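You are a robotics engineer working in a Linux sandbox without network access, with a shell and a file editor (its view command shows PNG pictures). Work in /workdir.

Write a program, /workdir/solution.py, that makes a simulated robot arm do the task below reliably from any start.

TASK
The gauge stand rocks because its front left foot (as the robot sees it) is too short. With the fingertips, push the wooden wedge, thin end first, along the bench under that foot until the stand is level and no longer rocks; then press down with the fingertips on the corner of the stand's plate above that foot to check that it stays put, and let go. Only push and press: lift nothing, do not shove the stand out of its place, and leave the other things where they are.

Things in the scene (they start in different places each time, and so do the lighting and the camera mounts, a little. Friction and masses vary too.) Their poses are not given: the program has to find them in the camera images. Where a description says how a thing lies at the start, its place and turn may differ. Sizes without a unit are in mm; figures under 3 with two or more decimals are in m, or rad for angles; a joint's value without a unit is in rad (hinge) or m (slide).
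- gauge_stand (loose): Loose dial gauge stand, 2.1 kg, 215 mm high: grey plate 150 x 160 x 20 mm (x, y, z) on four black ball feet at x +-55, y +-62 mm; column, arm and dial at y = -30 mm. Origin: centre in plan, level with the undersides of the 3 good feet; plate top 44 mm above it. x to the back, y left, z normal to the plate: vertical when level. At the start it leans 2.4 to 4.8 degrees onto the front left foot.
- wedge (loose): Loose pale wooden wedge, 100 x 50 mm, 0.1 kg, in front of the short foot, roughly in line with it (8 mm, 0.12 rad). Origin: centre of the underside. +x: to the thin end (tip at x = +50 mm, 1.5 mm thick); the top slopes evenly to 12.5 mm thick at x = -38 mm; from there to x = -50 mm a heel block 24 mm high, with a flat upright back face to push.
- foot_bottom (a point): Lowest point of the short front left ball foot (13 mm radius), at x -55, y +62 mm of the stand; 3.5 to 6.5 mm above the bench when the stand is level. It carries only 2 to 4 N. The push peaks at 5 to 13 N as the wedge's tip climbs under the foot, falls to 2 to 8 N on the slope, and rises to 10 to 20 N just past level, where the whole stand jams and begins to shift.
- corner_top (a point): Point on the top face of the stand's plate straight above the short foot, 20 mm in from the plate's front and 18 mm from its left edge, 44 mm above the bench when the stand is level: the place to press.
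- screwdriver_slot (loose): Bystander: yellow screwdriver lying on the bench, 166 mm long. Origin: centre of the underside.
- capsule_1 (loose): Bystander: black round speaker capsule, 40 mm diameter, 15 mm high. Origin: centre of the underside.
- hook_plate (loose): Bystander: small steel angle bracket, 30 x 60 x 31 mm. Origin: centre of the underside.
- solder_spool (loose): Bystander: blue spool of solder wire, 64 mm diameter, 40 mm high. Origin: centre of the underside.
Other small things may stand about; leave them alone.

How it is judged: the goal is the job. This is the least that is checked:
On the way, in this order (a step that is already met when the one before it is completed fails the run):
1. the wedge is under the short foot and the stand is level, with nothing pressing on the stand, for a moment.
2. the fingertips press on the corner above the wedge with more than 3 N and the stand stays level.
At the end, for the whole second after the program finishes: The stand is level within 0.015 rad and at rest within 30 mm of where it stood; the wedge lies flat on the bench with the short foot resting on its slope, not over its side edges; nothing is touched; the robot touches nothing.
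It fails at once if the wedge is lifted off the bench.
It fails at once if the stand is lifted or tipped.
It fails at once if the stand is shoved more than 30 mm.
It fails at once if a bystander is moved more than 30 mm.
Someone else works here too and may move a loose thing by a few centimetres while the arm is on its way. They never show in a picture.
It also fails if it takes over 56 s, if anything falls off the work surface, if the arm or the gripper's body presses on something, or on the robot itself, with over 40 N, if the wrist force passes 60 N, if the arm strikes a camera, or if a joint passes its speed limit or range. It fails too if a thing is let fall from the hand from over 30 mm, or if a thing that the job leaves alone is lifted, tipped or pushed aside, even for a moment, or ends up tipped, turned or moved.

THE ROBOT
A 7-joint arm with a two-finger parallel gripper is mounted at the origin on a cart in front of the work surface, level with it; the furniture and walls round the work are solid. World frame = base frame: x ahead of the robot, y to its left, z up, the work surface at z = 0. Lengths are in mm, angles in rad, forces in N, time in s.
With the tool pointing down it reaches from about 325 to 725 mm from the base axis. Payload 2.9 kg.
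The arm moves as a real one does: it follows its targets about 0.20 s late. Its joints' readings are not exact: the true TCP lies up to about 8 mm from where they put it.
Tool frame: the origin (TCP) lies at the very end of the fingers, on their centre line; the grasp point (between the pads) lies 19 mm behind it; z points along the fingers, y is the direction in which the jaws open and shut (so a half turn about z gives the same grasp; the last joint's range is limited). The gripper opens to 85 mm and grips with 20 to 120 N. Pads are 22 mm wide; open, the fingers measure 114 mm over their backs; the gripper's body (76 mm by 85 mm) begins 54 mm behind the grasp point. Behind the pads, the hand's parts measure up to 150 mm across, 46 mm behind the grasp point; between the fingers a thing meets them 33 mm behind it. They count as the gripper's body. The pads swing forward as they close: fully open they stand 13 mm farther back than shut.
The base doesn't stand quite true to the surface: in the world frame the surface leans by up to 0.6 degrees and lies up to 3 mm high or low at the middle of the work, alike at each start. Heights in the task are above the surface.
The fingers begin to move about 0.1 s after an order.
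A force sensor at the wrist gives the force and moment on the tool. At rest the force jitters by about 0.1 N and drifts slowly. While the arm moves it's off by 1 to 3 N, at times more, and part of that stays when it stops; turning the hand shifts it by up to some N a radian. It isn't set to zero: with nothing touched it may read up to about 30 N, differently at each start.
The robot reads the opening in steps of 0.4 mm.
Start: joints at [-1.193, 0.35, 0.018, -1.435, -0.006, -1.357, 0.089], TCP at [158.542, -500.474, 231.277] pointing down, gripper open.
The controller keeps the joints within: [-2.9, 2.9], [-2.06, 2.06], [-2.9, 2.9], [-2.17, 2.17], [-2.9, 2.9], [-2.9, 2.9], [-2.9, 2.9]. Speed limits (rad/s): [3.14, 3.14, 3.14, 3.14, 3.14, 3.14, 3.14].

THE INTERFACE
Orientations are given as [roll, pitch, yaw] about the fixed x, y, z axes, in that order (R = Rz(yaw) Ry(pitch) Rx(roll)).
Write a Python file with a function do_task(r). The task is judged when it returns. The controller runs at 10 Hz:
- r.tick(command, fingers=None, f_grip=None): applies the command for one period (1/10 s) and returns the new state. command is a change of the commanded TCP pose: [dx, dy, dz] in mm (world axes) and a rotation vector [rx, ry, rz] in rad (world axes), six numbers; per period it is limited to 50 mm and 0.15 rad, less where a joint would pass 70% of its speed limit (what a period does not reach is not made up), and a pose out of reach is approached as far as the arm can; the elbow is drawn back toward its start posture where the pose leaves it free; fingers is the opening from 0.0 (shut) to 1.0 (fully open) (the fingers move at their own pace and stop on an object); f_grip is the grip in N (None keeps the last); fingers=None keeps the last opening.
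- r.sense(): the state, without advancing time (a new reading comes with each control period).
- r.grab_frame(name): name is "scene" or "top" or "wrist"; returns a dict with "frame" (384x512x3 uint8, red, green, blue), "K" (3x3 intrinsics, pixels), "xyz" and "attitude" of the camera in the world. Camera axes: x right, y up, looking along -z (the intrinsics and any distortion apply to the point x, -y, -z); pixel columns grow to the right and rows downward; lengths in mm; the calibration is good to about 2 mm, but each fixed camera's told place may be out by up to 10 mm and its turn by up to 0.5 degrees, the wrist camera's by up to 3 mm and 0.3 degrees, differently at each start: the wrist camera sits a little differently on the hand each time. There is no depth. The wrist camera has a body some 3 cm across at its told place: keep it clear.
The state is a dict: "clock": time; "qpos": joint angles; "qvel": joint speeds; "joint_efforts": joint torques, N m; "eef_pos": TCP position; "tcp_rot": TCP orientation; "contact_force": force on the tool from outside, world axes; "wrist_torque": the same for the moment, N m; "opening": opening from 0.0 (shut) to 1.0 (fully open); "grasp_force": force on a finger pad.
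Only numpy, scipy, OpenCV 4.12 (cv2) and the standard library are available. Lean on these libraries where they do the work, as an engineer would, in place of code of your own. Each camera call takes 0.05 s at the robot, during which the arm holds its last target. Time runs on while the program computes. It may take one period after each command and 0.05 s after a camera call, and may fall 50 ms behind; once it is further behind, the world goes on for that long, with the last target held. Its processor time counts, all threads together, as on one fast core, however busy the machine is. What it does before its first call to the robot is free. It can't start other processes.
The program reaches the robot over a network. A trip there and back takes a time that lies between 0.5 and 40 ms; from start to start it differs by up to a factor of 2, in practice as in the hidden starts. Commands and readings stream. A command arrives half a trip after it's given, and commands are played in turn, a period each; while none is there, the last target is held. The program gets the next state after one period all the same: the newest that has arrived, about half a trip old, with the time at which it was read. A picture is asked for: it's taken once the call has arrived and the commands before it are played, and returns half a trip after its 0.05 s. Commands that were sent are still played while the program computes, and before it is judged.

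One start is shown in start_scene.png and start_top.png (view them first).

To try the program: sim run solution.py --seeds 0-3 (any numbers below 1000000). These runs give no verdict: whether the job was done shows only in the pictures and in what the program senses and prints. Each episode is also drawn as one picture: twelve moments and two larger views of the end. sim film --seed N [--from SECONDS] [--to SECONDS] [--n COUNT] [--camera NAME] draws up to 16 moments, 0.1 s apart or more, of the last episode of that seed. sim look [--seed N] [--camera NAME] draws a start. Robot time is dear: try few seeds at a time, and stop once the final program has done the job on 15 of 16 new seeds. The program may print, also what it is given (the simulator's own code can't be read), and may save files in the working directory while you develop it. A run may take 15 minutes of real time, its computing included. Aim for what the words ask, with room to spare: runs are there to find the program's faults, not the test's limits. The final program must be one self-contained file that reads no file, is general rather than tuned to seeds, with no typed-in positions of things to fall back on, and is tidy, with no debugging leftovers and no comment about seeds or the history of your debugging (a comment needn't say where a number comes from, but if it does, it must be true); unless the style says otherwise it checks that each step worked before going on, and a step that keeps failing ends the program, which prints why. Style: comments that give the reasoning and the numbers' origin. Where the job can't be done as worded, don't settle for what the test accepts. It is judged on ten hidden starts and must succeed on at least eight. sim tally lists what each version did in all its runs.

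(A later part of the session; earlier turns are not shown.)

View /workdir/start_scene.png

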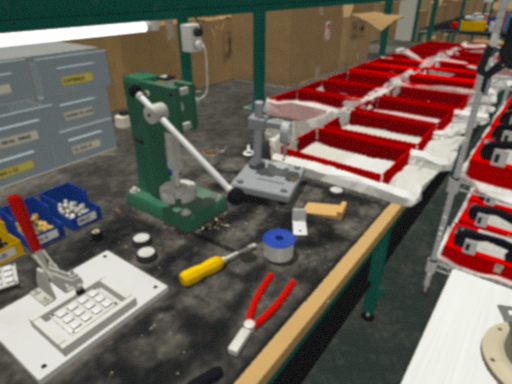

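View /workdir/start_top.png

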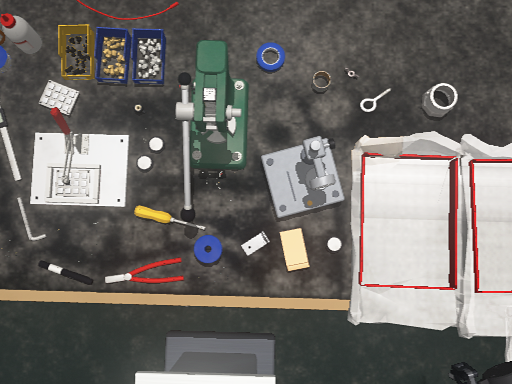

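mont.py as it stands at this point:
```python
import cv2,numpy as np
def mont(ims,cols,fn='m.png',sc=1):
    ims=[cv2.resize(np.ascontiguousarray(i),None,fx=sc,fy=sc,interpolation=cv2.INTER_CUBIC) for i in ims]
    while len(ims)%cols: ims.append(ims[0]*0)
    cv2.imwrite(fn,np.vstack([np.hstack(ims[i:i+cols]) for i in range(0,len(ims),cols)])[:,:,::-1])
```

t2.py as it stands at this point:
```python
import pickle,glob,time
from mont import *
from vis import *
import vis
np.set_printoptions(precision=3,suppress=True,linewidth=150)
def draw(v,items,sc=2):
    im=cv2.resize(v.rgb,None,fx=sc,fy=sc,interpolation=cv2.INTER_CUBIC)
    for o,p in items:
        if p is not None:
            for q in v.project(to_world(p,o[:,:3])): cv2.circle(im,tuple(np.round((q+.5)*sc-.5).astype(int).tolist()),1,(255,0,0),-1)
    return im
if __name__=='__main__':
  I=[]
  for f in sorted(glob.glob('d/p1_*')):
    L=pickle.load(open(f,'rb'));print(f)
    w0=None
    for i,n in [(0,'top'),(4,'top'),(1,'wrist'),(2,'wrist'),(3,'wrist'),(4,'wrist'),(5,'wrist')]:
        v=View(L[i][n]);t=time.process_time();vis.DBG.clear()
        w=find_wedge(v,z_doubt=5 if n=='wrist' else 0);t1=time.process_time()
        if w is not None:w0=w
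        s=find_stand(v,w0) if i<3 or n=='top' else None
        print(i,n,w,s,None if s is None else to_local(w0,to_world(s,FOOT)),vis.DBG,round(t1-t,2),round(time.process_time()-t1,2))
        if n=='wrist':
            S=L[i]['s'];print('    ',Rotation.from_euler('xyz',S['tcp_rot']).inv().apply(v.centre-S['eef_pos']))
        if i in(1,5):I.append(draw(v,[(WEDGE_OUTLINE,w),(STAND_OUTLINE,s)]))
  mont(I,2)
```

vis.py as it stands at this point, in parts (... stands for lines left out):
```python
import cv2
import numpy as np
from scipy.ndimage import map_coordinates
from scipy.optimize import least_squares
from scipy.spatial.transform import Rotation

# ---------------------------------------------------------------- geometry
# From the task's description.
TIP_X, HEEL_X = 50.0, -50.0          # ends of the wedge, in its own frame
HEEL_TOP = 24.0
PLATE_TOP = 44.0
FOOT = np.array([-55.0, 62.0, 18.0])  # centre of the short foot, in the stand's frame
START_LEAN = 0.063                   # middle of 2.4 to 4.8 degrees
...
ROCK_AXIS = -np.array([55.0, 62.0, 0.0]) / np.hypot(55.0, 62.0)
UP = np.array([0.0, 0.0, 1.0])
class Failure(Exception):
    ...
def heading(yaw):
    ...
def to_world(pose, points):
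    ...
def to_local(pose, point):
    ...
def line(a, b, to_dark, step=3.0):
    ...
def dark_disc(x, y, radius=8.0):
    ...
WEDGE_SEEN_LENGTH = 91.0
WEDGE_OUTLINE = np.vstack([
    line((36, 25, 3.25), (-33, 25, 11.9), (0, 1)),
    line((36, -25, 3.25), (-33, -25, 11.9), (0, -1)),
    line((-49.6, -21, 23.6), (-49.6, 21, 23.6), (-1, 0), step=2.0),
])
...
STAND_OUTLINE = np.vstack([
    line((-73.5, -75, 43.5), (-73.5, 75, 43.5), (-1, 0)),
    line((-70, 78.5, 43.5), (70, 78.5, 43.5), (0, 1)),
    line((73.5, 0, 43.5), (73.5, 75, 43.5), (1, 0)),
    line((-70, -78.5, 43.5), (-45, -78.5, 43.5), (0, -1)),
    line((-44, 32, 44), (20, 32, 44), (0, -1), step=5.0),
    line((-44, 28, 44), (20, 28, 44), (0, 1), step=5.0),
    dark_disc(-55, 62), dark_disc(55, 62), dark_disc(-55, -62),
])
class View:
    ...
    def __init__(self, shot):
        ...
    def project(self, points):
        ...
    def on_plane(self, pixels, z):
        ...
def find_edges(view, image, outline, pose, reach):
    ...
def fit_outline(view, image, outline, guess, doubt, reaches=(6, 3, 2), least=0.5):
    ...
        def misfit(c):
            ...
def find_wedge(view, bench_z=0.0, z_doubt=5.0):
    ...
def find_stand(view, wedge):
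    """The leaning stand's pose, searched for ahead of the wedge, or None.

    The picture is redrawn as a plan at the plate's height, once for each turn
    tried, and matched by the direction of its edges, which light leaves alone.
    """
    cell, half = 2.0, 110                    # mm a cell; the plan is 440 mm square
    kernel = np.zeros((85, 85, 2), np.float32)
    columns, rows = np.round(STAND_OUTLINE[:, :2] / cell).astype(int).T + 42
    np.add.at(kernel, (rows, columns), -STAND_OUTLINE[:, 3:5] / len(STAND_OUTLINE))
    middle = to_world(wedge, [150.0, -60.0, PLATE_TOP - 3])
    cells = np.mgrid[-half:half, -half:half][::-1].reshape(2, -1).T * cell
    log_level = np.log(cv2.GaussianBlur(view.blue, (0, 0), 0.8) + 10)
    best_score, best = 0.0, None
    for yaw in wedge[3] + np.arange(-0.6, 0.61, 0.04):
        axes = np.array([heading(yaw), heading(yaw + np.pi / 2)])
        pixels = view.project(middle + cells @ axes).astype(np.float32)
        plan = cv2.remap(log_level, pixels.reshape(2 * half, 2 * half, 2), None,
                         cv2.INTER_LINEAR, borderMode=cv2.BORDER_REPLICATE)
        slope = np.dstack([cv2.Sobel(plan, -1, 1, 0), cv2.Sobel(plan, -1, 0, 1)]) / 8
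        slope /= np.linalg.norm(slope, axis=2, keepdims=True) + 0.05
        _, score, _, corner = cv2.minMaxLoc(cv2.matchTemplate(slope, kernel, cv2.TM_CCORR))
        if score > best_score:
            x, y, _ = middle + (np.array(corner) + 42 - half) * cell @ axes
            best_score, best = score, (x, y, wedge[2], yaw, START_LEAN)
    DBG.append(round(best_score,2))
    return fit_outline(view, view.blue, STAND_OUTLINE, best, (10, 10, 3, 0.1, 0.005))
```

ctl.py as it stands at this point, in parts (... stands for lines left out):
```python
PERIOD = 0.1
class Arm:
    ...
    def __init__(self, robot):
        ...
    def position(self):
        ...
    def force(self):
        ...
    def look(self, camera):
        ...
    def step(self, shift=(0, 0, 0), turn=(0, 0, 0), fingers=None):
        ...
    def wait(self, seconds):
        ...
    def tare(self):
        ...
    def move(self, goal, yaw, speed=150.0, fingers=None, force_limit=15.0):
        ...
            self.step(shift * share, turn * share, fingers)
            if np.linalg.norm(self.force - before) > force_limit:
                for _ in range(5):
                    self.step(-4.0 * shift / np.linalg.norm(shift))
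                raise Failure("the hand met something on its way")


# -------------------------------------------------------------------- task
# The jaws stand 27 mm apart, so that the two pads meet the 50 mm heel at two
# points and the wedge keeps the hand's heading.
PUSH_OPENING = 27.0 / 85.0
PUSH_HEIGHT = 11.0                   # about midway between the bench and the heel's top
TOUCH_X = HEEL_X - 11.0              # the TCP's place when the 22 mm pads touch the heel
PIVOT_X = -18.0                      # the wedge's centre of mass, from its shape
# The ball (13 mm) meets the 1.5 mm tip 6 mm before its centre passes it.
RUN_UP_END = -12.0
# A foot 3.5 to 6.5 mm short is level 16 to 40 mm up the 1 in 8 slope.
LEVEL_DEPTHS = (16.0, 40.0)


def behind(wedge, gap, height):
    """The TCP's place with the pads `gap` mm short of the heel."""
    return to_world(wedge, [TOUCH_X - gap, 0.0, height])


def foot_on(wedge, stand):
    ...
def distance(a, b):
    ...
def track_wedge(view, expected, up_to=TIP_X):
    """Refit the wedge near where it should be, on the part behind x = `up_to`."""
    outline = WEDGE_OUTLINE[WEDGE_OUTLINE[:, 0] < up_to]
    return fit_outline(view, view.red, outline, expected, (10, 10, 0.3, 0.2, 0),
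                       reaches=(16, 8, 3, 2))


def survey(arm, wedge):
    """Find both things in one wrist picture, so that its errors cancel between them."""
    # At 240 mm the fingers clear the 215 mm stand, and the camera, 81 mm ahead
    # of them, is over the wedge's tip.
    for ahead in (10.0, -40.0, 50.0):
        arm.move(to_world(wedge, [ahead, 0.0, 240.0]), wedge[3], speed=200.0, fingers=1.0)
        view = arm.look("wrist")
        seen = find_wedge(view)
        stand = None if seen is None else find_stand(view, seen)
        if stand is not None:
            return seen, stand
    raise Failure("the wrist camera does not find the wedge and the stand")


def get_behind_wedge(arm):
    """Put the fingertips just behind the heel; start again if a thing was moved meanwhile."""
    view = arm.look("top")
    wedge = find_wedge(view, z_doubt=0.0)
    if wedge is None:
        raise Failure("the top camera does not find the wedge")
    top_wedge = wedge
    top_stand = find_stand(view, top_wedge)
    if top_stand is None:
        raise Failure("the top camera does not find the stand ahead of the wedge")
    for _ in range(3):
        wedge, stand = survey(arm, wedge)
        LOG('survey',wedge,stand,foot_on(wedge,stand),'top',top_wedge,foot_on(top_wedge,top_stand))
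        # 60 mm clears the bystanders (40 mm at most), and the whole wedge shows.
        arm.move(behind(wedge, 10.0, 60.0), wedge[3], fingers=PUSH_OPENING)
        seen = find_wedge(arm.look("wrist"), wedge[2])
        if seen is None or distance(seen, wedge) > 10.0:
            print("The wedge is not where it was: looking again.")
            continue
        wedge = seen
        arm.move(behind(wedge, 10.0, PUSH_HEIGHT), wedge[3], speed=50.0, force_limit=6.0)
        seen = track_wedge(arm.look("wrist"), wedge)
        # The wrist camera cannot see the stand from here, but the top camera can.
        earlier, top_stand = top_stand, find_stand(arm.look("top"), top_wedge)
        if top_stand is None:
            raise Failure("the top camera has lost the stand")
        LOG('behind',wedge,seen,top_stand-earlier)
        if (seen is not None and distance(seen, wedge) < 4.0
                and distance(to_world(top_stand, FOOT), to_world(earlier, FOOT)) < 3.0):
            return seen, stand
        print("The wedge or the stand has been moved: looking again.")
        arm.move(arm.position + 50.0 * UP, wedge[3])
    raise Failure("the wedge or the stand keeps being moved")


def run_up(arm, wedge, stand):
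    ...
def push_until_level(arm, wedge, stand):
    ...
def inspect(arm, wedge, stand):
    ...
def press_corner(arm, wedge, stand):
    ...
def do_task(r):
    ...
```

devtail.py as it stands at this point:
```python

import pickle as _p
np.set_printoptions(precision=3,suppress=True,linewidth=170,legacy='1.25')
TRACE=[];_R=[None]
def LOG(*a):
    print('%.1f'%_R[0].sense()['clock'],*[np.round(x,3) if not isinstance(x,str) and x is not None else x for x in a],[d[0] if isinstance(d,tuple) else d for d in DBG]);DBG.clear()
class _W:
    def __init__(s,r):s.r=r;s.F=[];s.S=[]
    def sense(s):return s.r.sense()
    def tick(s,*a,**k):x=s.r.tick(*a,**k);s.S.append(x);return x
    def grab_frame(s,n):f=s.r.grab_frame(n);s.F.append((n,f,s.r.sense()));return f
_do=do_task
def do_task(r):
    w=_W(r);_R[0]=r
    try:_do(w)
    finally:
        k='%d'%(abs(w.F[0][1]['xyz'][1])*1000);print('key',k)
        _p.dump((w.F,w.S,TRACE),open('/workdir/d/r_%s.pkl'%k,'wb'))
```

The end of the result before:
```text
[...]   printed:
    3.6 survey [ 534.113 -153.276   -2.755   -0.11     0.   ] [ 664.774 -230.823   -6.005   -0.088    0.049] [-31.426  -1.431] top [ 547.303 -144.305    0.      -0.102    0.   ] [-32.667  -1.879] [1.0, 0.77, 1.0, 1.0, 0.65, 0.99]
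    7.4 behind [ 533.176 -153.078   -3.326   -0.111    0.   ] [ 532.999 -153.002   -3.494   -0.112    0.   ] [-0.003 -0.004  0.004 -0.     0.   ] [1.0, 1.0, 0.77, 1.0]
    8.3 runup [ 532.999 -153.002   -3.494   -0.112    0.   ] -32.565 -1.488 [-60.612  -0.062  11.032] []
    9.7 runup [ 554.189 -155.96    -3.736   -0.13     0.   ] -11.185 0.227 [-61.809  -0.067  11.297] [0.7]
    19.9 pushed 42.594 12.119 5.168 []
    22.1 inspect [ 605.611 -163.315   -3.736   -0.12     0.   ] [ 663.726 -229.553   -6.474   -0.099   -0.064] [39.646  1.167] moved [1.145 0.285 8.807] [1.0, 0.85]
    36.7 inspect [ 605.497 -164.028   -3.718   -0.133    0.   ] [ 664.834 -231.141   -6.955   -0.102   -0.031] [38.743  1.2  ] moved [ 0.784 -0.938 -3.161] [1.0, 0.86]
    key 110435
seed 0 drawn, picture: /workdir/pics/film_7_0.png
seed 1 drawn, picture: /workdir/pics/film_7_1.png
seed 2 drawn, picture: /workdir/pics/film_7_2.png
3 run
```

```bash
cd /workdir; cat > plot.py <<'E'
import pickle,sys,numpy as np,cv2
from mont import *
I=[]
for k in sys.argv[1:]:
    F,S,T=pickle.load(open(f'd/r_{k}.pkl','rb'));T=np.array(T)
    cuts=np.where(np.diff(T[:,0])>3)[0]+1
    segs=np.split(T,cuts)
    im=np.full((260,900,3),255,np.uint8)
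    for f in range(0,25,5):cv2.line(im,(0,230-f*10),(900,230-f*10),(210,)*3)
    for d in range(-10,50,10):cv2.line(im,(130+d*10,0),(130+d*10,260),(210,)*3);cv2.putText(im,str(d),(130+d*10,255),0,.4,(0,0,0))
    A=segs[0]
    cv2.polylines(im,[np.c_[130+A[:,1]*10,230-A[:,2]*10].astype(np.int32)],0,(200,0,0),1)
    cv2.polylines(im,[np.c_[130+A[:,1]*10,230-np.abs(A[:,5])*10].astype(np.int32)],0,(0,150,0),1)
    if len(segs)>1:
      B=segs[-1];t=B[:,0]-B[0,0]
      cv2.polylines(im,[np.c_[640+t*40,230-B[:,2]*10].astype(np.int32)],0,(200,0,0),1)
      cv2.polylines(im,[np.c_[640+t*40,130-B[:,1]*20].astype(np.int32)],0,(0,0,200),1)
      if len(sys.argv)<5:print(B[-22:,1:3].T.round(2))
    cv2.putText(im,k,(5,15),0,.5,(0,0,0));I.append(im)
mont(I,2)
E
python3 plot.py 91687 100828 110435
```

View /workdir/m.png

View /workdir/pics/film_7_2.png

```text
[[-2.28 -2.49 -2.72 -2.93 -3.15 -3.37 -3.57 -3.63 -3.68 -3.73 -3.75 -3.75
  -3.77 -3.79 -3.78 -3.79 -3.8  -3.81 -3.8  -3.82 -3.82 -3.8 ]
 [-0.43 -0.24 -0.08 -0.39 -0.11 -0.02  0.48  1.58  3.06  4.67  5.54  6.09
   6.52  6.92  7.01  7.41  7.65  7.61  7.77  7.79  8.05  7.99]]
[[-1.62 -1.87 -2.12 -2.38 -2.61 -2.86 -3.01 -3.07 -3.11 -3.15 -3.17 -3.18
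  -3.18 -3.18 -3.18 -3.18 -3.19 -3.2  -3.19 -3.2  -3.2  -3.21]
 [-0.03  0.12  0.12  0.17 -0.03 -0.04  1.04  2.26  3.7   4.88  5.67  5.96
   6.22  6.49  6.62  6.55  6.87  6.99  6.96  7.25  7.35  7.4 ]]
[[-0.57 -0.83 -1.06 -1.32 -1.56 -1.82 -1.95 -2.01 -2.05 -2.07 -2.12 -2.12
  -2.15 -2.15 -2.13 -2.15 -2.14 -2.14 -2.14 -2.14 -2.15 -2.14]
 [ 0.23  0.09 -0.09  0.09  0.03 -0.02  0.91  2.31  3.23  4.19  5.63  6.02
   6.42  6.86  6.76  6.92  7.05  7.06  7.21  7.07  7.34  7.46]]
```

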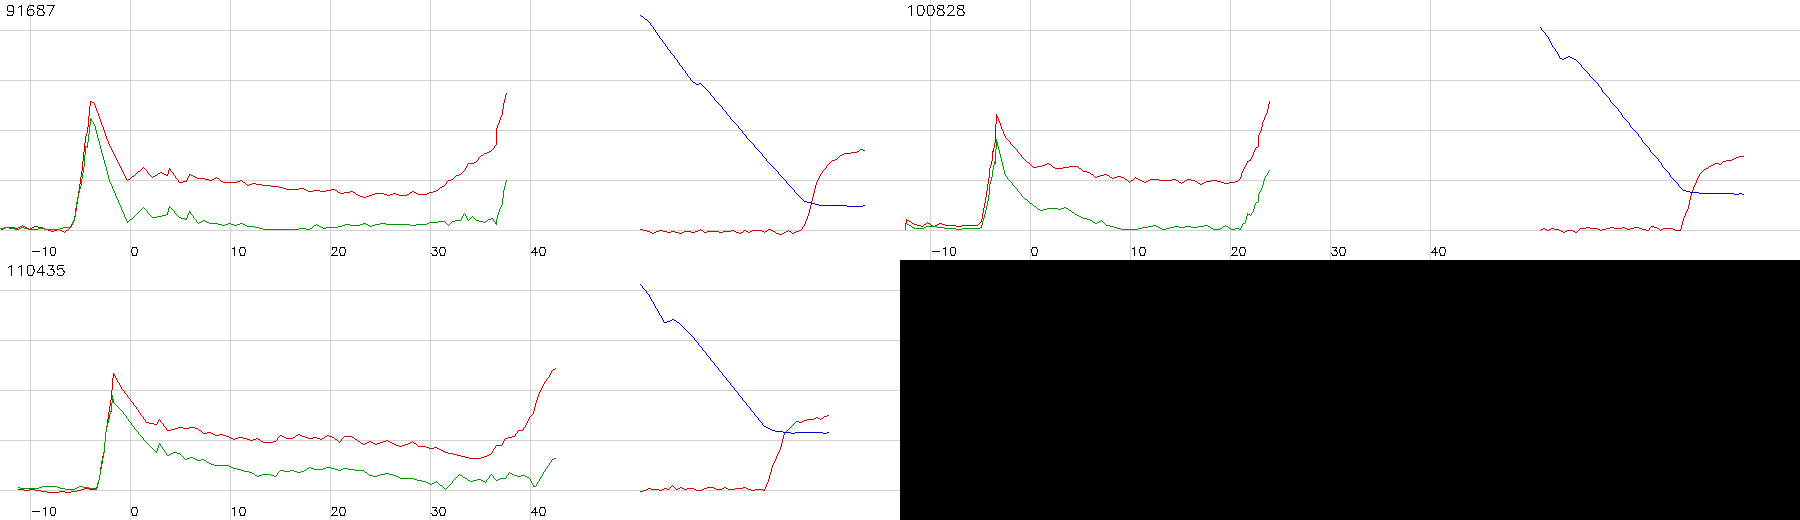

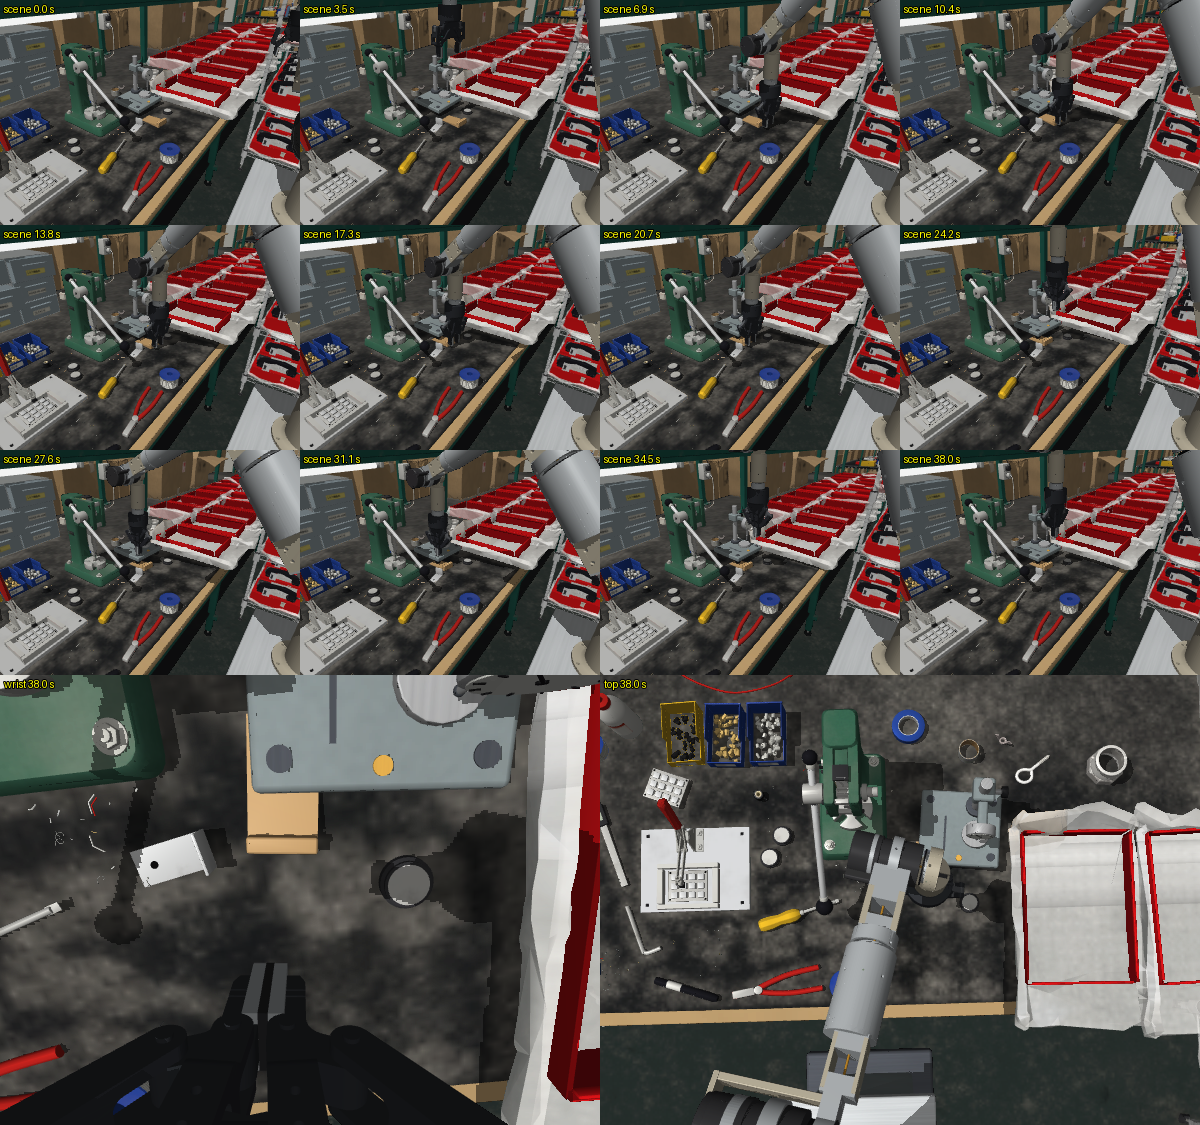

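```bash
cd /workdir; python3 - <<'E'
import pickle,numpy as np
np.set_printoptions(precision=2,suppress=True,linewidth=170)
F,S,T=pickle.load(open('d/r_91687.pkl','rb'));T=np.array(T);C={round(s['clock'],2):s for s in S}
for t in list(T[10:30])+list(T[70:90]):
    s=C[round(t[0],2)];print(t,s['eef_pos'],s['tcp_rot']*100)
E
cat > exp.py <<'E'

def push_until_level(arm, wedge, stand):
    forward = heading(wedge[3])
    start, (start_depth, _) = arm.position, foot_on(wedge, stand)
    arm.tare()
    n=0
    while True:
        arm.step(0.6 * forward);n+=1
        depth = start_depth + (arm.position - start) @ forward
        push = -arm.force @ forward
        TRACE.append((arm.state['clock'],depth,push,*arm.force))
        if n%2==0 and depth>8: arm.look('top')
        if push > 28 or depth > 48: raise Failure('exp')
E
cat vis.py ctl.py exp.py devtail.py | sed "s#d/r_#d/e_#" > dev.py; sim run dev.py --seeds 0
```

```text
[10.47 -7.71 -0.16  0.22  0.36  0.06] [418.46 -99.75   9.75] [314.16   0.02 -17.84]
[10.57 -7.12  0.09 -0.09 -0.04  0.01] [419.05 -99.86   9.76] [314.16   0.02 -17.84]
[10.67 -6.51 -0.22  0.22  0.01  0.29] [419.65 -99.97   9.76] [314.16   0.02 -17.84]
[10.77 -5.91  0.25 -0.24  0.07  0.23] [ 420.24 -100.08    9.76] [314.16   0.02 -17.84]
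[10.87 -5.57  1.   -0.96  0.32  1.  ] [ 420.57 -100.14    9.73] [314.16   0.08 -17.84]
[10.97 -5.35  2.28 -2.17  0.82  2.52] [ 420.78 -100.22    9.72] [314.16   0.17 -17.78]
[11.07 -5.13  3.57 -3.44  1.05  3.56] [ 420.98 -100.33    9.67] [314.15   0.25 -17.7 ]
[11.17 -4.88  5.62 -5.48  1.31  4.59] [ 421.22 -100.43    9.6 ] [314.15   0.33 -17.63]
[11.27 -4.76  6.16 -5.99  1.49  5.59] [ 421.33 -100.5     9.5 ] [314.15   0.44 -17.59]
[11.37 -4.65  7.54 -7.37  1.66  5.82] [ 421.43 -100.55    9.46] [314.15   0.55 -17.56]
[11.47 -4.51  8.08 -7.88  1.84  6.66] [ 421.56 -100.63    9.35] [314.15   0.66 -17.5 ]
[11.57 -4.4   9.26 -8.98  2.34  8.39] [ 421.66 -100.69    9.3 ] [314.15   0.77 -17.45]
[11.67 -4.22  9.81 -9.61  2.03  8.21] [ 421.82 -100.8     9.2 ] [314.14   0.86 -17.38]
[ 11.77  -4.14  10.71 -10.47   2.28   9.36] [ 421.9  -100.83    9.13] [314.15   0.98 -17.35]
[ 11.87  -4.08  11.9  -11.62   2.62   9.74] [ 421.95 -100.87    9.05] [314.15   1.11 -17.34]
[ 11.97  -3.9   12.83 -12.45   3.3   11.2 ] [ 422.11 -100.98    9.03] [314.13   1.21 -17.23]
[ 12.07  -3.52  12.64 -12.35   2.75  10.57] [ 422.47 -101.16    8.95] [314.11   1.25 -17.2 ]
[12.17 -2.06  8.48 -8.36  1.38  4.95] [ 423.91 -101.45    8.97] [314.1    1.06 -17.18]
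[12.27 -0.28  4.94 -4.87  0.84  0.7 ] [ 425.67 -101.68    9.03] [314.09   0.84 -17.2 ]
[12.37  0.54  5.57 -5.47  1.03  1.45] [ 426.48 -101.79    8.97] [314.09   0.79 -17.18]
[16.47 28.29  3.82 -3.75  0.7  -0.5 ] [ 453.91 -106.09    9.75] [-314.16    0.02  -17.89]
[16.57 28.92  3.58 -3.48  0.87 -0.58] [ 454.52 -106.21    9.76] [-314.16    0.01  -17.87]
[16.67 29.5   3.54 -3.44  0.89 -0.52] [ 455.1  -106.3     9.75] [314.16   0.01 -17.86]
[16.77 30.07  3.72 -3.66  0.69 -0.72] [ 455.65 -106.4     9.75] [-314.16    0.02  -17.84]
[16.87 30.53  3.81 -3.72  0.84 -0.77] [ 456.1  -106.49    9.7 ] [-314.16    0.06  -17.83]
[16.97 30.97  4.18 -4.14  0.59 -0.83] [ 456.54 -106.57    9.63] [-314.16    0.09  -17.82]
[17.07 31.44  4.43 -4.39  0.63 -0.83] [ 457.   -106.66    9.6 ] [-314.16    0.12  -17.81]
[17.17 31.86  4.98 -4.88  1.   -0.46] [ 457.41 -106.73    9.54] [-314.16    0.17  -17.8 ]
[17.27 32.26  5.02 -4.92  0.99 -0.83] [ 457.81 -106.82    9.46] [-314.16    0.21  -17.79]
[17.37 32.67  5.49 -5.4   1.02 -0.97] [ 458.21 -106.89    9.41] [-314.15    0.25  -17.78]
[17.47 33.07  5.6  -5.53  0.89 -0.97] [ 458.6  -106.98    9.33] [-314.15    0.3   -17.77]
[17.57 33.45  5.97 -5.79  1.5  -1.63] [ 458.98 -107.06    9.26] [-314.15    0.35  -17.76]
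[17.67 33.86  6.61 -6.5   1.22 -0.95] [ 459.38 -107.1     9.18] [-314.15    0.4   -17.77]
[17.77 34.26  6.63 -6.5   1.27 -1.34] [ 459.78 -107.17    9.11] [-314.15    0.44  -17.78]
[17.87 34.68  6.89 -6.72  1.54 -0.99] [ 460.19 -107.23    9.06] [-314.14    0.48  -17.78]
[17.97 35.06  7.36 -7.19  1.62 -0.86] [ 460.56 -107.32    8.98] [-314.14    0.54  -17.77]
[18.07 35.46  7.61 -7.39  1.87 -0.79] [ 460.96 -107.38    8.9 ] [-314.14    0.58  -17.76]
[18.17 35.88  7.77 -7.59  1.72 -1.06] [ 461.36 -107.48    8.85] [-314.14    0.63  -17.75]
[18.27 36.26  8.1  -7.93  1.68 -1.13] [ 461.74 -107.55    8.77] [-314.14    0.67  -17.74]
[18.37 36.63  8.58 -8.43  1.63 -0.51] [ 462.1  -107.62    8.72] [-314.14    0.73  -17.71]
seed 0: ran (24.1 s, 0.66 s of it while the program computed)
  peaks (forces smoothed over 0.04 s; joint_speed as a share of its limit): {'wrist_N': 18.0, 'joint_speed': 0.17}
  printed:
    3.5 survey [ 462.78  -106.377   -0.21    -0.182    0.   ] [ 576.38  -192.933   -3.283   -0.198    0.061] [-22.711  -1.08 ] top [ 472.818 -100.716    0.      -0.186    0.   ] [-24.102  -0.917] [1.0, 0.79, 1.0, 1.0, 0.63, 0.96]
    7.2 behind [ 461.854 -107.313   -1.182   -0.186    0.   ] [ 461.82  -107.674   -1.27    -0.186    0.   ] [-0.001  0.001  0.037  0.    -0.   ] [1.0, 1.0, 0.79, 1.0]
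    8.1 runup [ 461.82  -107.674   -1.27    -0.186    0.   ] -23.418 0.727 [-60.349   0.03   11.116] []
    9.1 runup [ 471.81  -109.469   -1.249   -0.177    0.   ] -13.272 0.057 [-59.783   0.118  10.994] [1.0]
    Stopped: exp
    key 91687
seed 0 drawn, picture: /workdir/pics/film_8_0.png
1 run
```

```bash
cd /workdir; cat > t6.py <<'E'
from t2 import *
F,S,T=pickle.load(open('d/e_91687.pkl','rb'));T=np.array(T)
tops=[(f,s) for n,f,s in F if n=='top']
def track(a,b,box):
    x,y,w,h=box;A=cv2.cvtColor(a,7).astype(np.float32);B=cv2.cvtColor(b,7).astype(np.float32)
    W=np.float32([[1,0,x],[0,1,y]])
    _,W=cv2.findTransformECC(A[y:y+h,x:x+w],B,W,cv2.MOTION_TRANSLATION,(3,100,1e-6),None,3);return -W[1,2]+y,-W[0,2]+x
ref=tops[-15][0]['frame']
for f,s in tops[2:]:
    i=np.argmin(abs(T[:,0]-s['clock']+.05));print(T[i,1:3].round(1),np.array(track(ref,f['frame'],(314,146,15,15)))*1.9,np.array(track(ref,f['frame'],(269,142,14,14)))*2.2)
mont([tops[0][0]['frame'][120:240,240:360],tops[2][0]['frame'][120:240,240:360],tops[-1][0]['frame'][120:240,240:360]],3,sc=4)
E
python3 t6.py
```

View /workdir/m.png

```text
[8.6 5.3] [-3.672  5.042] [-1.223  1.22 ]
[10.   4.9] [-3.436  4.772] [-1.127  1.078]
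[11.2  4.7] [-3.431  4.498] [-0.937  1.034]
[12.5  4.5] [-3.221  4.236] [-0.954  1.043]
[14.6  4.2] [-2.996  3.684] [-0.866  1.011]
[16.6  4.3] [-2.5    3.181] [-0.665  0.815]
[18.1  3.8] [-2.209  2.883] [-0.686  0.805]
[19.3  3.8] [-2.013  2.686] [-0.686  0.728]
[20.5  3.6] [-1.857  2.437] [-0.663  0.631]
[21.7  3.6] [-1.576  2.102] [-0.606  0.599]
[23.   3.6] [-1.424  1.858] [-0.577  0.507]
[24.1  4. ] [-1.183  1.581] [-0.459  0.477]
[25.4  4.2] [-0.885  1.25 ] [-0.44   0.433]
[26.6  3.5] [-0.785  1.039] [-0.452  0.47 ]
[27.8  3.4] [-0.629  0.735] [-0.311  0.368]
[29.   3.5] [-0.378  0.472] [-0.302  0.247]
[30.1  4.2] [-0.254  0.227] [-0.336  0.209]
[31.1  4.7] [-0.13   0.219] [-0.32   0.139]
[31.9  5.2] [-0.083  0.092] [-0.296  0.117]
[32.7  5.7] [-0.036  0.033] [-0.323  0.063]
[33.5  6. ] [ 0.012 -0.044] [-0.226  0.053]
[34.4  6.5] [ 0.079 -0.107] [-0.226  0.053]
[35.2  7.3] [ 0.144 -0.154] [-0.197  0.023]
[35.9  7.8] [ 0.244 -0.231] [-0.199  0.028]
[36.7  8.7] [ 0.292 -0.242] [-0.163  0.011]
[37.3 10.5] [ 0.277 -0.338] [-0.104 -0.045]
[37.5 12.7] [ 0.346 -0.452] [-0.025 -0.1  ]
[38.3 13.7] [ 0.558 -0.522] [ 0.311 -0.281]
[39.1 14.6] [ 0.712 -0.651] [ 0.626 -0.36 ]
[41.1 12.9] [ 1.138 -0.944] [ 1.708 -1.068]
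[41.5 14.1] [ 1.266 -1.115] [ 1.884 -1.097]
[43.3 13.3] [ 1.777 -1.328] [ 2.976 -1.47 ]
[44.2 13.4] [ 1.973 -1.442] [ 3.807 -1.607]
[45.6 13.9] [ 2.455 -1.651] [ 4.587 -2.093]
[46.6 14.1] [ 2.719 -1.739] [ 5.182 -2.288]
[48.2 13.4] [ 2.961 -1.871] [ 6.523 -2.526]
```

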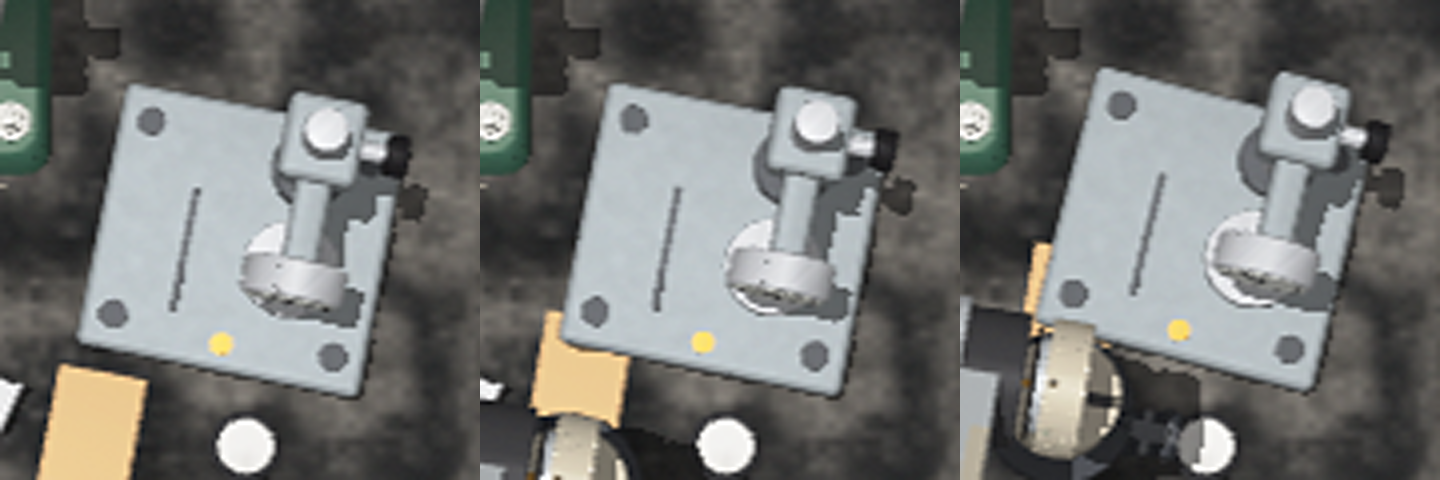

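```bash
cd /workdir; python3 - <<'E'
s=open('vis.py').read()
s=s.replace("(10, 10, 3, 0.1, 0.005))","(10, 10, 3, 0.1, 0))")
open('vis.py','w').write(s)
s=open('ctl.py').read()
s=s.replace("PUSH_HEIGHT = 11.0                   # about midway between the bench and the heel's top","PUSH_HEIGHT = 10.0                   # leaves room for errors below, and 14 mm of heel above")
s=s.replace('''        # 60 mm clears the bystanders (40 mm at most), and the whole wedge shows.
        arm.move(behind(wedge, 10.0, 60.0)''','''        # 50 mm clears the bystanders (40 mm at most), and the whole wedge shows.
        arm.move(behind(wedge, 10.0, 50.0)''')
s=s.replace('''def survey(''','''def track_stand(view, expected):
    """Refit the stand near where it should be, taking it as level."""
    return fit_outline(view, view.blue, STAND_OUTLINE, np.r_[expected[:4], 0.0],
                       (10, 10, 3, 0.1, 0), reaches=(12, 6, 3, 2))


def survey(''')
a=s.index("def push_until_level");
s=s[:a]+'''def push_until_level(arm, wedge, stand):
    """Push the wedge under the foot until the stand is down on its fourth foot.

    How short the foot is, is not known, so the depth cannot be planned. At level
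    the short foot starts to take its full share of the weight: the push rises
    from its value on the slope, and a few mm later the stand slides. The rise
    ends the push; should it be too weak to tell, the sliding does.
    """
    forward = heading(wedge[3])
    start, (start_depth, _) = arm.position, foot_on(wedge, stand)
    foot = to_world(stand, FOOT)
    arm.tare()
    on_slope, shift, shift_on_slope = [], 0.0, None
    for count in itertools.count():
        # At 7 mm/s the arm runs on by only 2 mm after the order to stop.
        arm.step(0.7 * forward)
        travel = (arm.position - start) @ forward
        depth = start_depth + travel - shift
        push = -arm.force @ forward
        TRACE.append((arm.state['clock'],depth,push,*arm.force,shift))
        # The peak from the tip's climb is over 4 mm past the tip.
        if depth > 4.0:
            on_slope.append(push)
        # From 8 mm on, the plate's corner is in the wrist camera's view.
        if depth > 8.0 and count % 5 == 0:
            seen = track_stand(arm.look("wrist"), stand)
            if seen is not None:
                stand = seen
                shift = (to_world(stand, FOOT) - foot) @ forward
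                shift_on_slope = shift if shift_on_slope is None else shift_on_slope
        if depth > LEVEL_DEPTHS[0] - 4.0:
            # On the slope the push wanders by up to 2 N. Coming level moves
            # the plate's top back by up to 2 mm without any sliding.
            jammed = min(on_slope[-2:]) > np.median(on_slope) + 4.0
            sliding = shift_on_slope is not None and shift - shift_on_slope > 4.0
            if jammed or sliding:
                break
        if push > 25.0 or shift > 12.0:
            raise Failure("the wedge jams against the stand before it is level")
        if start_depth + travel > LEVEL_DEPTHS[1] + 10.0 or count > 120:
            raise Failure("the stand did not come level within the wedge's travel")
    LOG('pushed',depth,push,np.median(on_slope),'jam/slide',int(jammed),int(sliding),shift_on_slope,shift)
    arm.wait(0.2)
    wedge = wedge + np.r_[((arm.position - start) @ forward) * forward, 0, 0]
    # Back straight off first: rising while the pads touch would lift the heel.
    arm.move(behind(wedge, 10.0, PUSH_HEIGHT), wedge[3], speed=25.0, force_limit=40.0)
    return wedge, stand


def inspect(arm, wedge, stand):
    """Check from above, touching nothing, that the foot rests well up the wedge's slope."""
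    foot = to_world(stand, FOOT)
    # From here the camera sees the heel and the plate's front with both screws.
    arm.move(np.r_[(foot - 90.0 * heading(wedge[3]))[:2], wedge[2] + 150.0], wedge[3])
    view = arm.look("wrist")
    # The plate overhangs the foot by 20 mm and hides the wedge from there on.
    wedge = track_wedge(view, wedge, up_to=to_local(wedge, foot)[0] - 28.0)
    stand = track_stand(view, stand)
    if wedge is None or stand is None:
        raise Failure("the wedge and the stand are not where the push should have left them")
    depth, side = foot_on(wedge, stand)
    LOG('inspect',wedge,stand,depth,side,'moved',to_world(stand,FOOT)-foot)
    if not LEVEL_DEPTHS[0] - 4.0 < depth < LEVEL_DEPTHS[1] + 8.0 or abs(side) > 22.0:
        raise Failure(f"the foot is {depth:.0f} mm up the wedge and {side:.0f} mm off its middle")
    return wedge, stand


def press_corner(arm, wedge, stand):
    """Press above the short foot with shut fingers, and check that the corner does not give."""
    corner = to_world(stand, [FOOT[0], FOOT[1], PLATE_TOP])
    # The wedge was seen from closer than the stand, so it gives the better height.
    corner[2] = wedge[2] + PLATE_TOP
    # The dial's rim is about 62 mm right of the corner. A quarter turn left
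    # shows it the hand's narrow side and takes the camera away from it.
    yaw = stand[3] + np.pi / 2
    clear = arm.position
    arm.move(clear, yaw, fingers=0.0)
    arm.move(corner + 20.0 * UP, yaw)
    arm.move(corner + 5.0 * UP, yaw, speed=30.0, force_limit=6.0)
    arm.tare()
    # The contact is stiff, about 20 N/mm, so it is met at 3 mm/s.
    while arm.force[2] < 1.5:
        if arm.position[2] < corner[2] - 10.0:
            raise Failure("the fingertips do not find the plate's corner")
        arm.step(-0.3 * UP)
        TRACE.append((arm.state['clock'],arm.position[2]-corner[2],arm.force[2],*arm.force,0))
    touch_z, held = arm.position[2], 0
    for _ in range(30):
        arm.step(UP * np.clip(0.02 * (arm.force[2] - PRESS_FORCE), -0.2, 0.2))
        TRACE.append((arm.state['clock'],arm.position[2]-corner[2],arm.force[2],*arm.force,0))
        held = held + 1 if arm.force[2] > 5.0 else 0
        if held == 10:
            break
    sink = touch_z - arm.position[2]
    LOG('press',touch_z-corner[2],sink,arm.force)
    arm.move(corner + 20.0 * UP, yaw, speed=50.0, force_limit=40.0)
    arm.move(clear, yaw)
    if held < 10:
        raise Failure("the press did not stay above 5 N for a second")
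    # 1.2 mm at the corner, 82 mm from the rocking line, is the 0.015 rad allowed.
    if sink > 1.2:
        raise Failure(f"the corner gave by {sink:.1f} mm under the press")


def do_task(r):
    arm = Arm(r)
    try:
        wedge, stand = get_behind_wedge(arm)
        wedge = run_up(arm, wedge, stand)
        wedge, stand = push_until_level(arm, wedge, stand)
        wedge, stand = inspect(arm, wedge, stand)
        press_corner(arm, wedge, stand)
        depth_before, _ = foot_on(wedge, stand)
        depth, side = foot_on(*inspect(arm, wedge, stand))
        if abs(depth - depth_before) > 3.0:
            raise Failure("the wedge slipped under the press")
        print(f"Done: the foot rests {depth:.0f} mm up the wedge, {side:.0f} mm off its middle.")
    except Failure as failure:
        print("Stopped:", failure)
        arm.let_go()
'''
s=s.replace("LEVEL_DEPTHS = (16.0, 40.0)\n","LEVEL_DEPTHS = (16.0, 40.0)\nPRESS_FORCE = 8.0                    # well over the 3 N asked for\n")
s=s.replace('''

# -------------------------------------------------------------------- task''','''
    def let_go(self):
        """Draw back from whatever the fingers push on, then rise."""
        back = -heading(self.state["tcp_rot"][2])
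        for shift in [3.0 * back] * 4 + [10.0 * UP] * 4:
            self.step(shift)
        self.wait(0.4)


# -------------------------------------------------------------------- task''')
open('ctl.py','w').write(s)
s=open('vis.py').read().replace("import cv2\n","import itertools\n\nimport cv2\n",1);open('vis.py','w').write(s)
E
sed -i 's/for d in DBG\]/for d in DBG][-6:]/' devtail.py
cat vis.py ctl.py devtail.py > dev.py; sim run dev.py --seeds 3-8 | tee log1
```

```text
seed 3: ran (34.45 s, 0.66 s of it while the program computed)
  peaks (forces smoothed over 0.04 s; joint_speed as a share of its limit): {'wrist_N': 15.65, 'joint_speed': 0.36}
  printed:
    3.1 survey [ 445.983 -200.114    0.236    0.277    0.   ] [ 600.831 -214.591   -5.293    0.315    0.063] [-36.942   4.268] top [ 449.4   -205.214    0.       0.286    0.   ] [-39.282   3.024] [1.0, 0.8, 1.0, 1.0, 0.62, 0.92]
    6.7 behind [ 445.208 -200.63    -1.516    0.278    0.   ] [ 445.235 -200.796   -1.519    0.278    0.   ] [ 0.002  0.007 -0.006  0.     0.   ] [1.0, 1.0, 0.8, 1.0]
    7.6 runup [ 445.235 -200.796   -1.519    0.278    0.   ] -37.854 4.583 [-61.2    -0.598   9.95 ] []
    8.5 runup [ 456.827 -196.977   -1.492    0.316    0.   ] -25.76 1.23 [-61.659  -0.401  10.025] [1.0]
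    9.6 runup [ 470.827 -190.144   -1.532    0.338    0.   ] -10.297 -2.215 [-61.674  -0.389  10.101] [1.0]
    17.0 pushed 30.741 10.299 4.635 jam/slide 1 0 -0.571 0.701 [0.86, 0.92, 0.83, 0.84, 0.82, 0.75]
    19.4 inspect [ 510.625 -177.602   -1.547    0.314    0.   ] [ 600.83  -215.376   -5.59     0.31     0.   ] 30.623 -1.574 moved [-0.132  0.506 -3.121] [1.0, 0.81]
    28.4 press -3.717 0.13 [-2.162  0.986  7.757] []
    33.1 inspect [ 510.523 -177.789   -1.533    0.316    0.   ] [ 600.723 -215.625   -5.383    0.312    0.   ] 30.756 -1.764 moved [-0.179 -0.37   0.207] [1.0, 0.74]
    Done: the foot rests 31 mm up the wedge, -2 mm off its middle.
    key 110582
seed 4: ran (40.17 s, 1.04 s of it while the program computed)
  peaks (forces smoothed over 0.04 s; joint_speed as a share of its limit): {'wrist_N': 19.9, 'joint_speed': 0.36}
  printed:
    3.1 survey [ 429.971 -176.045   -4.318   -0.073    0.   ] [ 565.064 -236.168   -9.179    0.043    0.063] [-26.535   5.7  ] top [ 425.4   -167.399    0.      -0.075    0.   ] [-27.458   4.819] [1.0, 0.81, 1.0, 1.0, 0.62, 1.0]
    6.7 behind [ 429.225 -176.144   -4.771   -0.073    0.   ] [ 435.838 -176.797   -5.831   -0.074    0.   ] [-0.004  0.004  0.048 -0.     0.   ] [0.99, 0.74, 0.81, 1.0]
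    The wedge or the stand has been moved: looking again.
    9.1 survey [ 429.708 -176.325   -4.522   -0.073    0.   ] [ 565.031 -236.451   -8.802    0.042    0.063] [-26.776   5.709] top [ 425.4   -167.399    0.      -0.075    0.   ] [-27.454   4.823] [1.0, 0.62, 1.0]
    12.6 behind [ 429.184 -176.313   -4.682   -0.075    0.   ] [ 429.164 -176.41    -4.854   -0.074    0.   ] [-0.001  0.001  0.001 -0.     0.   ] [0.99, 1.0, 0.81, 1.0]
    13.5 runup [ 429.164 -176.41    -4.854   -0.074    0.   ] -27.304 5.948 [-61.799  -0.099   9.663] []
    14.5 runup [ 442.803 -175.337   -4.851   -0.006    0.   ] -13.897 -0.51 [-61.873   0.118  10.128] [1.0]
    23.6 pushed 37.611 9.431 4.184 jam/slide 1 0 -0.604 1.37 [0.97, 0.9, 0.93, 0.93, 0.88, 0.86]
    26.1 inspect [ 495.91  -174.328   -4.812   -0.001    0.   ] [ 565.206 -237.012   -9.139    0.038    0.   ] 38.011 -2.796 moved [-0.163  0.371 -2.27 ] [1.0, 0.94]
    34.1 press -0.086 0.159 [-1.649  1.043  7.971] []
    38.8 inspect [ 495.966 -174.647   -4.725   -0.004    0.   ] [ 565.265 -237.211   -8.907    0.038    0.   ] 38.002 -2.647 moved [ 0.057 -0.2    0.232] [1.0, 0.95]
    Done: the foot rests 38 mm up the wedge, -3 mm off its middle.
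    key 103176
seed 5: ran (32.12 s, 0.58 s of it while the program computed)
  peaks (forces smoothed over 0.04 s; joint_speed as a share of its limit): {'wrist_N': 17.3, 'joint_speed': 0.35}
  printed:
    3.6 survey [ 511.294 -131.56    -1.793   -0.15     0.   ] [ 658.082 -197.137   -8.164   -0.039    0.063] [-42.635  13.223] top [ 510.941 -124.503    0.      -0.144    0.   ] [-47.063  12.349] [1.0, 0.79, 1.0, 1.0, 0.58, 0.98]
    7.2 behind [ 509.873 -131.468   -4.338   -0.146    0.   ] [ 509.994 -131.569   -4.296   -0.147    0.   ] [ 0.008  0.001 -0.021  0.     0.   ] [1.0, 0.99, 0.79, 1.0]
    8.1 runup [ 509.994 -131.569   -4.296   -0.147    0.   ] -43.967 13.084 [-60.605  -0.037  10.016] []
    9.1 runup [ 525.038 -130.461   -4.406   -0.033    0.   ] -29.846 0.727 [-63.6    -0.107  10.099] [1.0]
    10.5 runup [ 545.3   -130.526   -4.466   -0.028    0.   ] -9.592 -0.183 [-63.635  -0.739  10.13 ] [1.0]
    15.4 pushed 15.575 10.412 5.285 jam/slide 1 0 -0.391 -0.031 [0.94, 0.91, 0.89]
    17.9 inspect [ 570.943 -134.599   -4.457   -0.039    0.   ] [ 657.817 -196.772   -7.231   -0.045    0.   ] 15.379 3.622 moved [ 0.853  0.27  -1.157] [1.0, 0.92]
    26.2 press -1.304 0.117 [-1.937  0.876  7.371] []
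    30.8 inspect [ 570.918 -135.013   -4.379   -0.049    0.   ] [ 657.83  -197.032   -7.023   -0.045    0.   ] 15.414 4.096 moved [-0.015 -0.282  0.208] [1.0, 0.91]
    Done: the foot rests 15 mm up the wedge, 4 mm off its middle.
    key 103875
seed 6: ran (36.63 s, 0.67 s of it while the program computed)
  peaks (forces smoothed over 0.04 s; joint_speed as a share of its limit): {'wrist_N': 18.11, 'joint_speed': 0.35}
  printed:
    3.4 survey [ 506.723 -171.517    1.541    0.065    0.   ] [ 646.27  -232.544   -5.399    0.017    0.063] [-32.624  -4.754] top [ 509.756 -169.73     0.       0.076    0.   ] [-35.462  -5.272] [1.0, 0.79, 1.0, 1.0, 0.67, 0.99]
    7.0 behind [ 505.616 -171.736   -1.006    0.062    0.   ] [ 505.578 -171.873   -0.985    0.062    0.   ] [ 0.191 -0.062 -0.916  0.     0.   ] [1.0, 1.0, 0.79, 1.0]
    7.9 runup [ 505.578 -171.873   -0.985    0.062    0.   ] -33.805 -4.183 [-60.816  -0.2     9.935] []
    8.8 runup [ 518.259 -171.838   -0.861    0.025    0.   ] -21.225 -0.832 [-61.496   0.033  10.003] [1.0]
    9.7 runup [ 528.025 -171.671   -0.857    0.02     0.   ] -11.461 -0.401 [-61.545   0.068   9.999] [1.0]
    18.7 pushed 39.446 9.414 5.182 jam/slide 1 0 -0.392 1.651 [0.86, 0.86, 0.87, 0.84, 0.81, 0.77]
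    21.1 inspect [ 580.94  -170.688   -0.847    0.032    0.   ] [ 646.618 -233.675   -5.904    0.013    0.   ] 40.187 -2.026 moved [-0.352  0.08  -3.416] [1.0, 0.84]
    30.6 press -4.769 0.178 [-1.093  0.843  7.335] []
    35.3 inspect [ 581.063 -171.153   -0.821    0.025    0.   ] [ 646.67  -233.904   -5.638    0.013    0.   ] 40.259 -1.739 moved [ 0.031 -0.248  0.266] [1.0, 0.86]
    Done: the foot rests 40 mm up the wedge, -2 mm off its middle.
    key 121619
seed 7: ran (32.49 s, 0.6 s of it while the program computed)
  peaks (forces smoothed over 0.04 s; joint_speed as a share of its limit): {'wrist_N': 10.57, 'joint_speed': 0.35}
  printed:
    3.4 survey [ 440.051 -127.371   -0.767    0.004    0.   ] [ 566.822 -189.822   -5.686   -0.067    0.063] [-25.373   3.504] top [ 446.859 -123.705    0.       0.013    0.   ] [-27.379   2.873] [1.0, 0.79, 1.0, 1.0, 0.65, 0.98]
    6.9 behind [ 439.893 -127.026   -1.509    0.002    0.   ] [ 439.971 -127.129   -1.59     0.001    0.   ] [-0.001  0.013  0.04   0.     0.   ] [1.0, 1.0, 0.79, 1.0]
    7.8 runup [ 439.971 -127.129   -1.59     0.001    0.   ] -25.444 3.454 [-60.543  -0.141  10.026] []
    8.7 runup [ 452.677 -126.479   -1.554    0.034    0.   ] -12.795 0.749 [-61.426   0.066  10.05 ] [1.0]
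    15.3 pushed 23.242 8.89 3.791 jam/slide 1 0 0.398 1.183 [0.96, 0.93, 0.88, 0.88, 0.84]
    17.7 inspect [ 490.186 -124.942   -1.496    0.044    0.   ] [ 566.802 -189.869   -5.232   -0.075    0.   ] 23.535 -0.132 moved [ 0.018  0.258 -2.367] [1.0, 0.91]
    26.6 press -3.141 0.166 [0.32  0.704 8.714] []
    31.2 inspect [ 490.008 -125.254   -1.408    0.04     0.   ] [ 566.857 -190.07    -5.074   -0.075    0.   ] 23.311 0.084 moved [ 0.042 -0.211  0.157] [1.0, 0.92]
    Done: the foot rests 23 mm up the wedge, 0 mm off its middle.
    key 94006
seed 8: ran (35.99 s, 0.61 s of it while the program computed)
  peaks (forces smoothed over 0.04 s; joint_speed as a share of its limit): {'wrist_N': 9.68, 'joint_speed': 0.35}
  printed:
    3.4 survey [ 509.076 -186.877   -2.433    0.171    0.   ] [ 667.881 -205.69    -7.073    0.265    0.063] [-41.926  11.582] top [ 512.39  -186.699    0.       0.174    0.   ] [-44.438  10.941] [1.0, 0.79, 1.0, 1.0, 0.58, 0.97]
    7.0 behind [ 508.272 -186.497   -3.048    0.17     0.   ] [ 508.249 -186.451   -2.966    0.169    0.   ] [ 0.008 -0.003 -0.054 -0.     0.   ] [1.0, 1.0, 0.79, 1.0]
    7.9 runup [ 508.249 -186.451   -2.966    0.169    0.   ] -42.649 11.172 [-60.68   -0.274  10.018] []
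    8.8 runup [ 519.497 -181.897   -2.921    0.267    0.   ] -31.247 0.658 [-60.868  -0.286   9.929] [1.0]
    10.1 runup [ 537.543 -176.025   -2.986    0.272    0.   ] -12.289 -0.555 [-60.812  -0.86   10.13 ] [1.0]
    18.7 pushed 36.265 8.056 3.259 jam/slide 1 0 -0.22 1.582 [0.84, 0.86, 0.88, 0.87, 0.86, 0.84]
    21.3 inspect [ 586.426 -162.91    -2.994    0.283    0.   ] [ 668.297 -206.324   -6.717    0.259    0.   ] 37.001 -1.242 moved [-0.106 -0.547 -2.715] [1.0, 0.86]
    30.0 press -2.678 0.141 [-1.537  0.754  7.197] []
    34.6 inspect [ 586.519 -163.073   -3.071    0.282    0.   ] [ 668.405 -206.677   -6.593    0.258    0.   ] 37.0 -1.38 moved [ 0.135 -0.312  0.124] [1.0, 0.85]
    Done: the foot rests 37 mm up the wedge, -1 mm off its middle.
    key 99309
seed 3 drawn, picture: /workdir/pics/film_14_3.png
seed 4 drawn, picture: /workdir/pics/film_14_4.png
seed 5 drawn, picture: /workdir/pics/film_14_5.png
seed 6 drawn, picture: /workdir/pics/film_14_6.png
seed 7 drawn, picture: /workdir/pics/film_14_7.png
seed 8 drawn, picture: /workdir/pics/film_14_8.png
6 run
```

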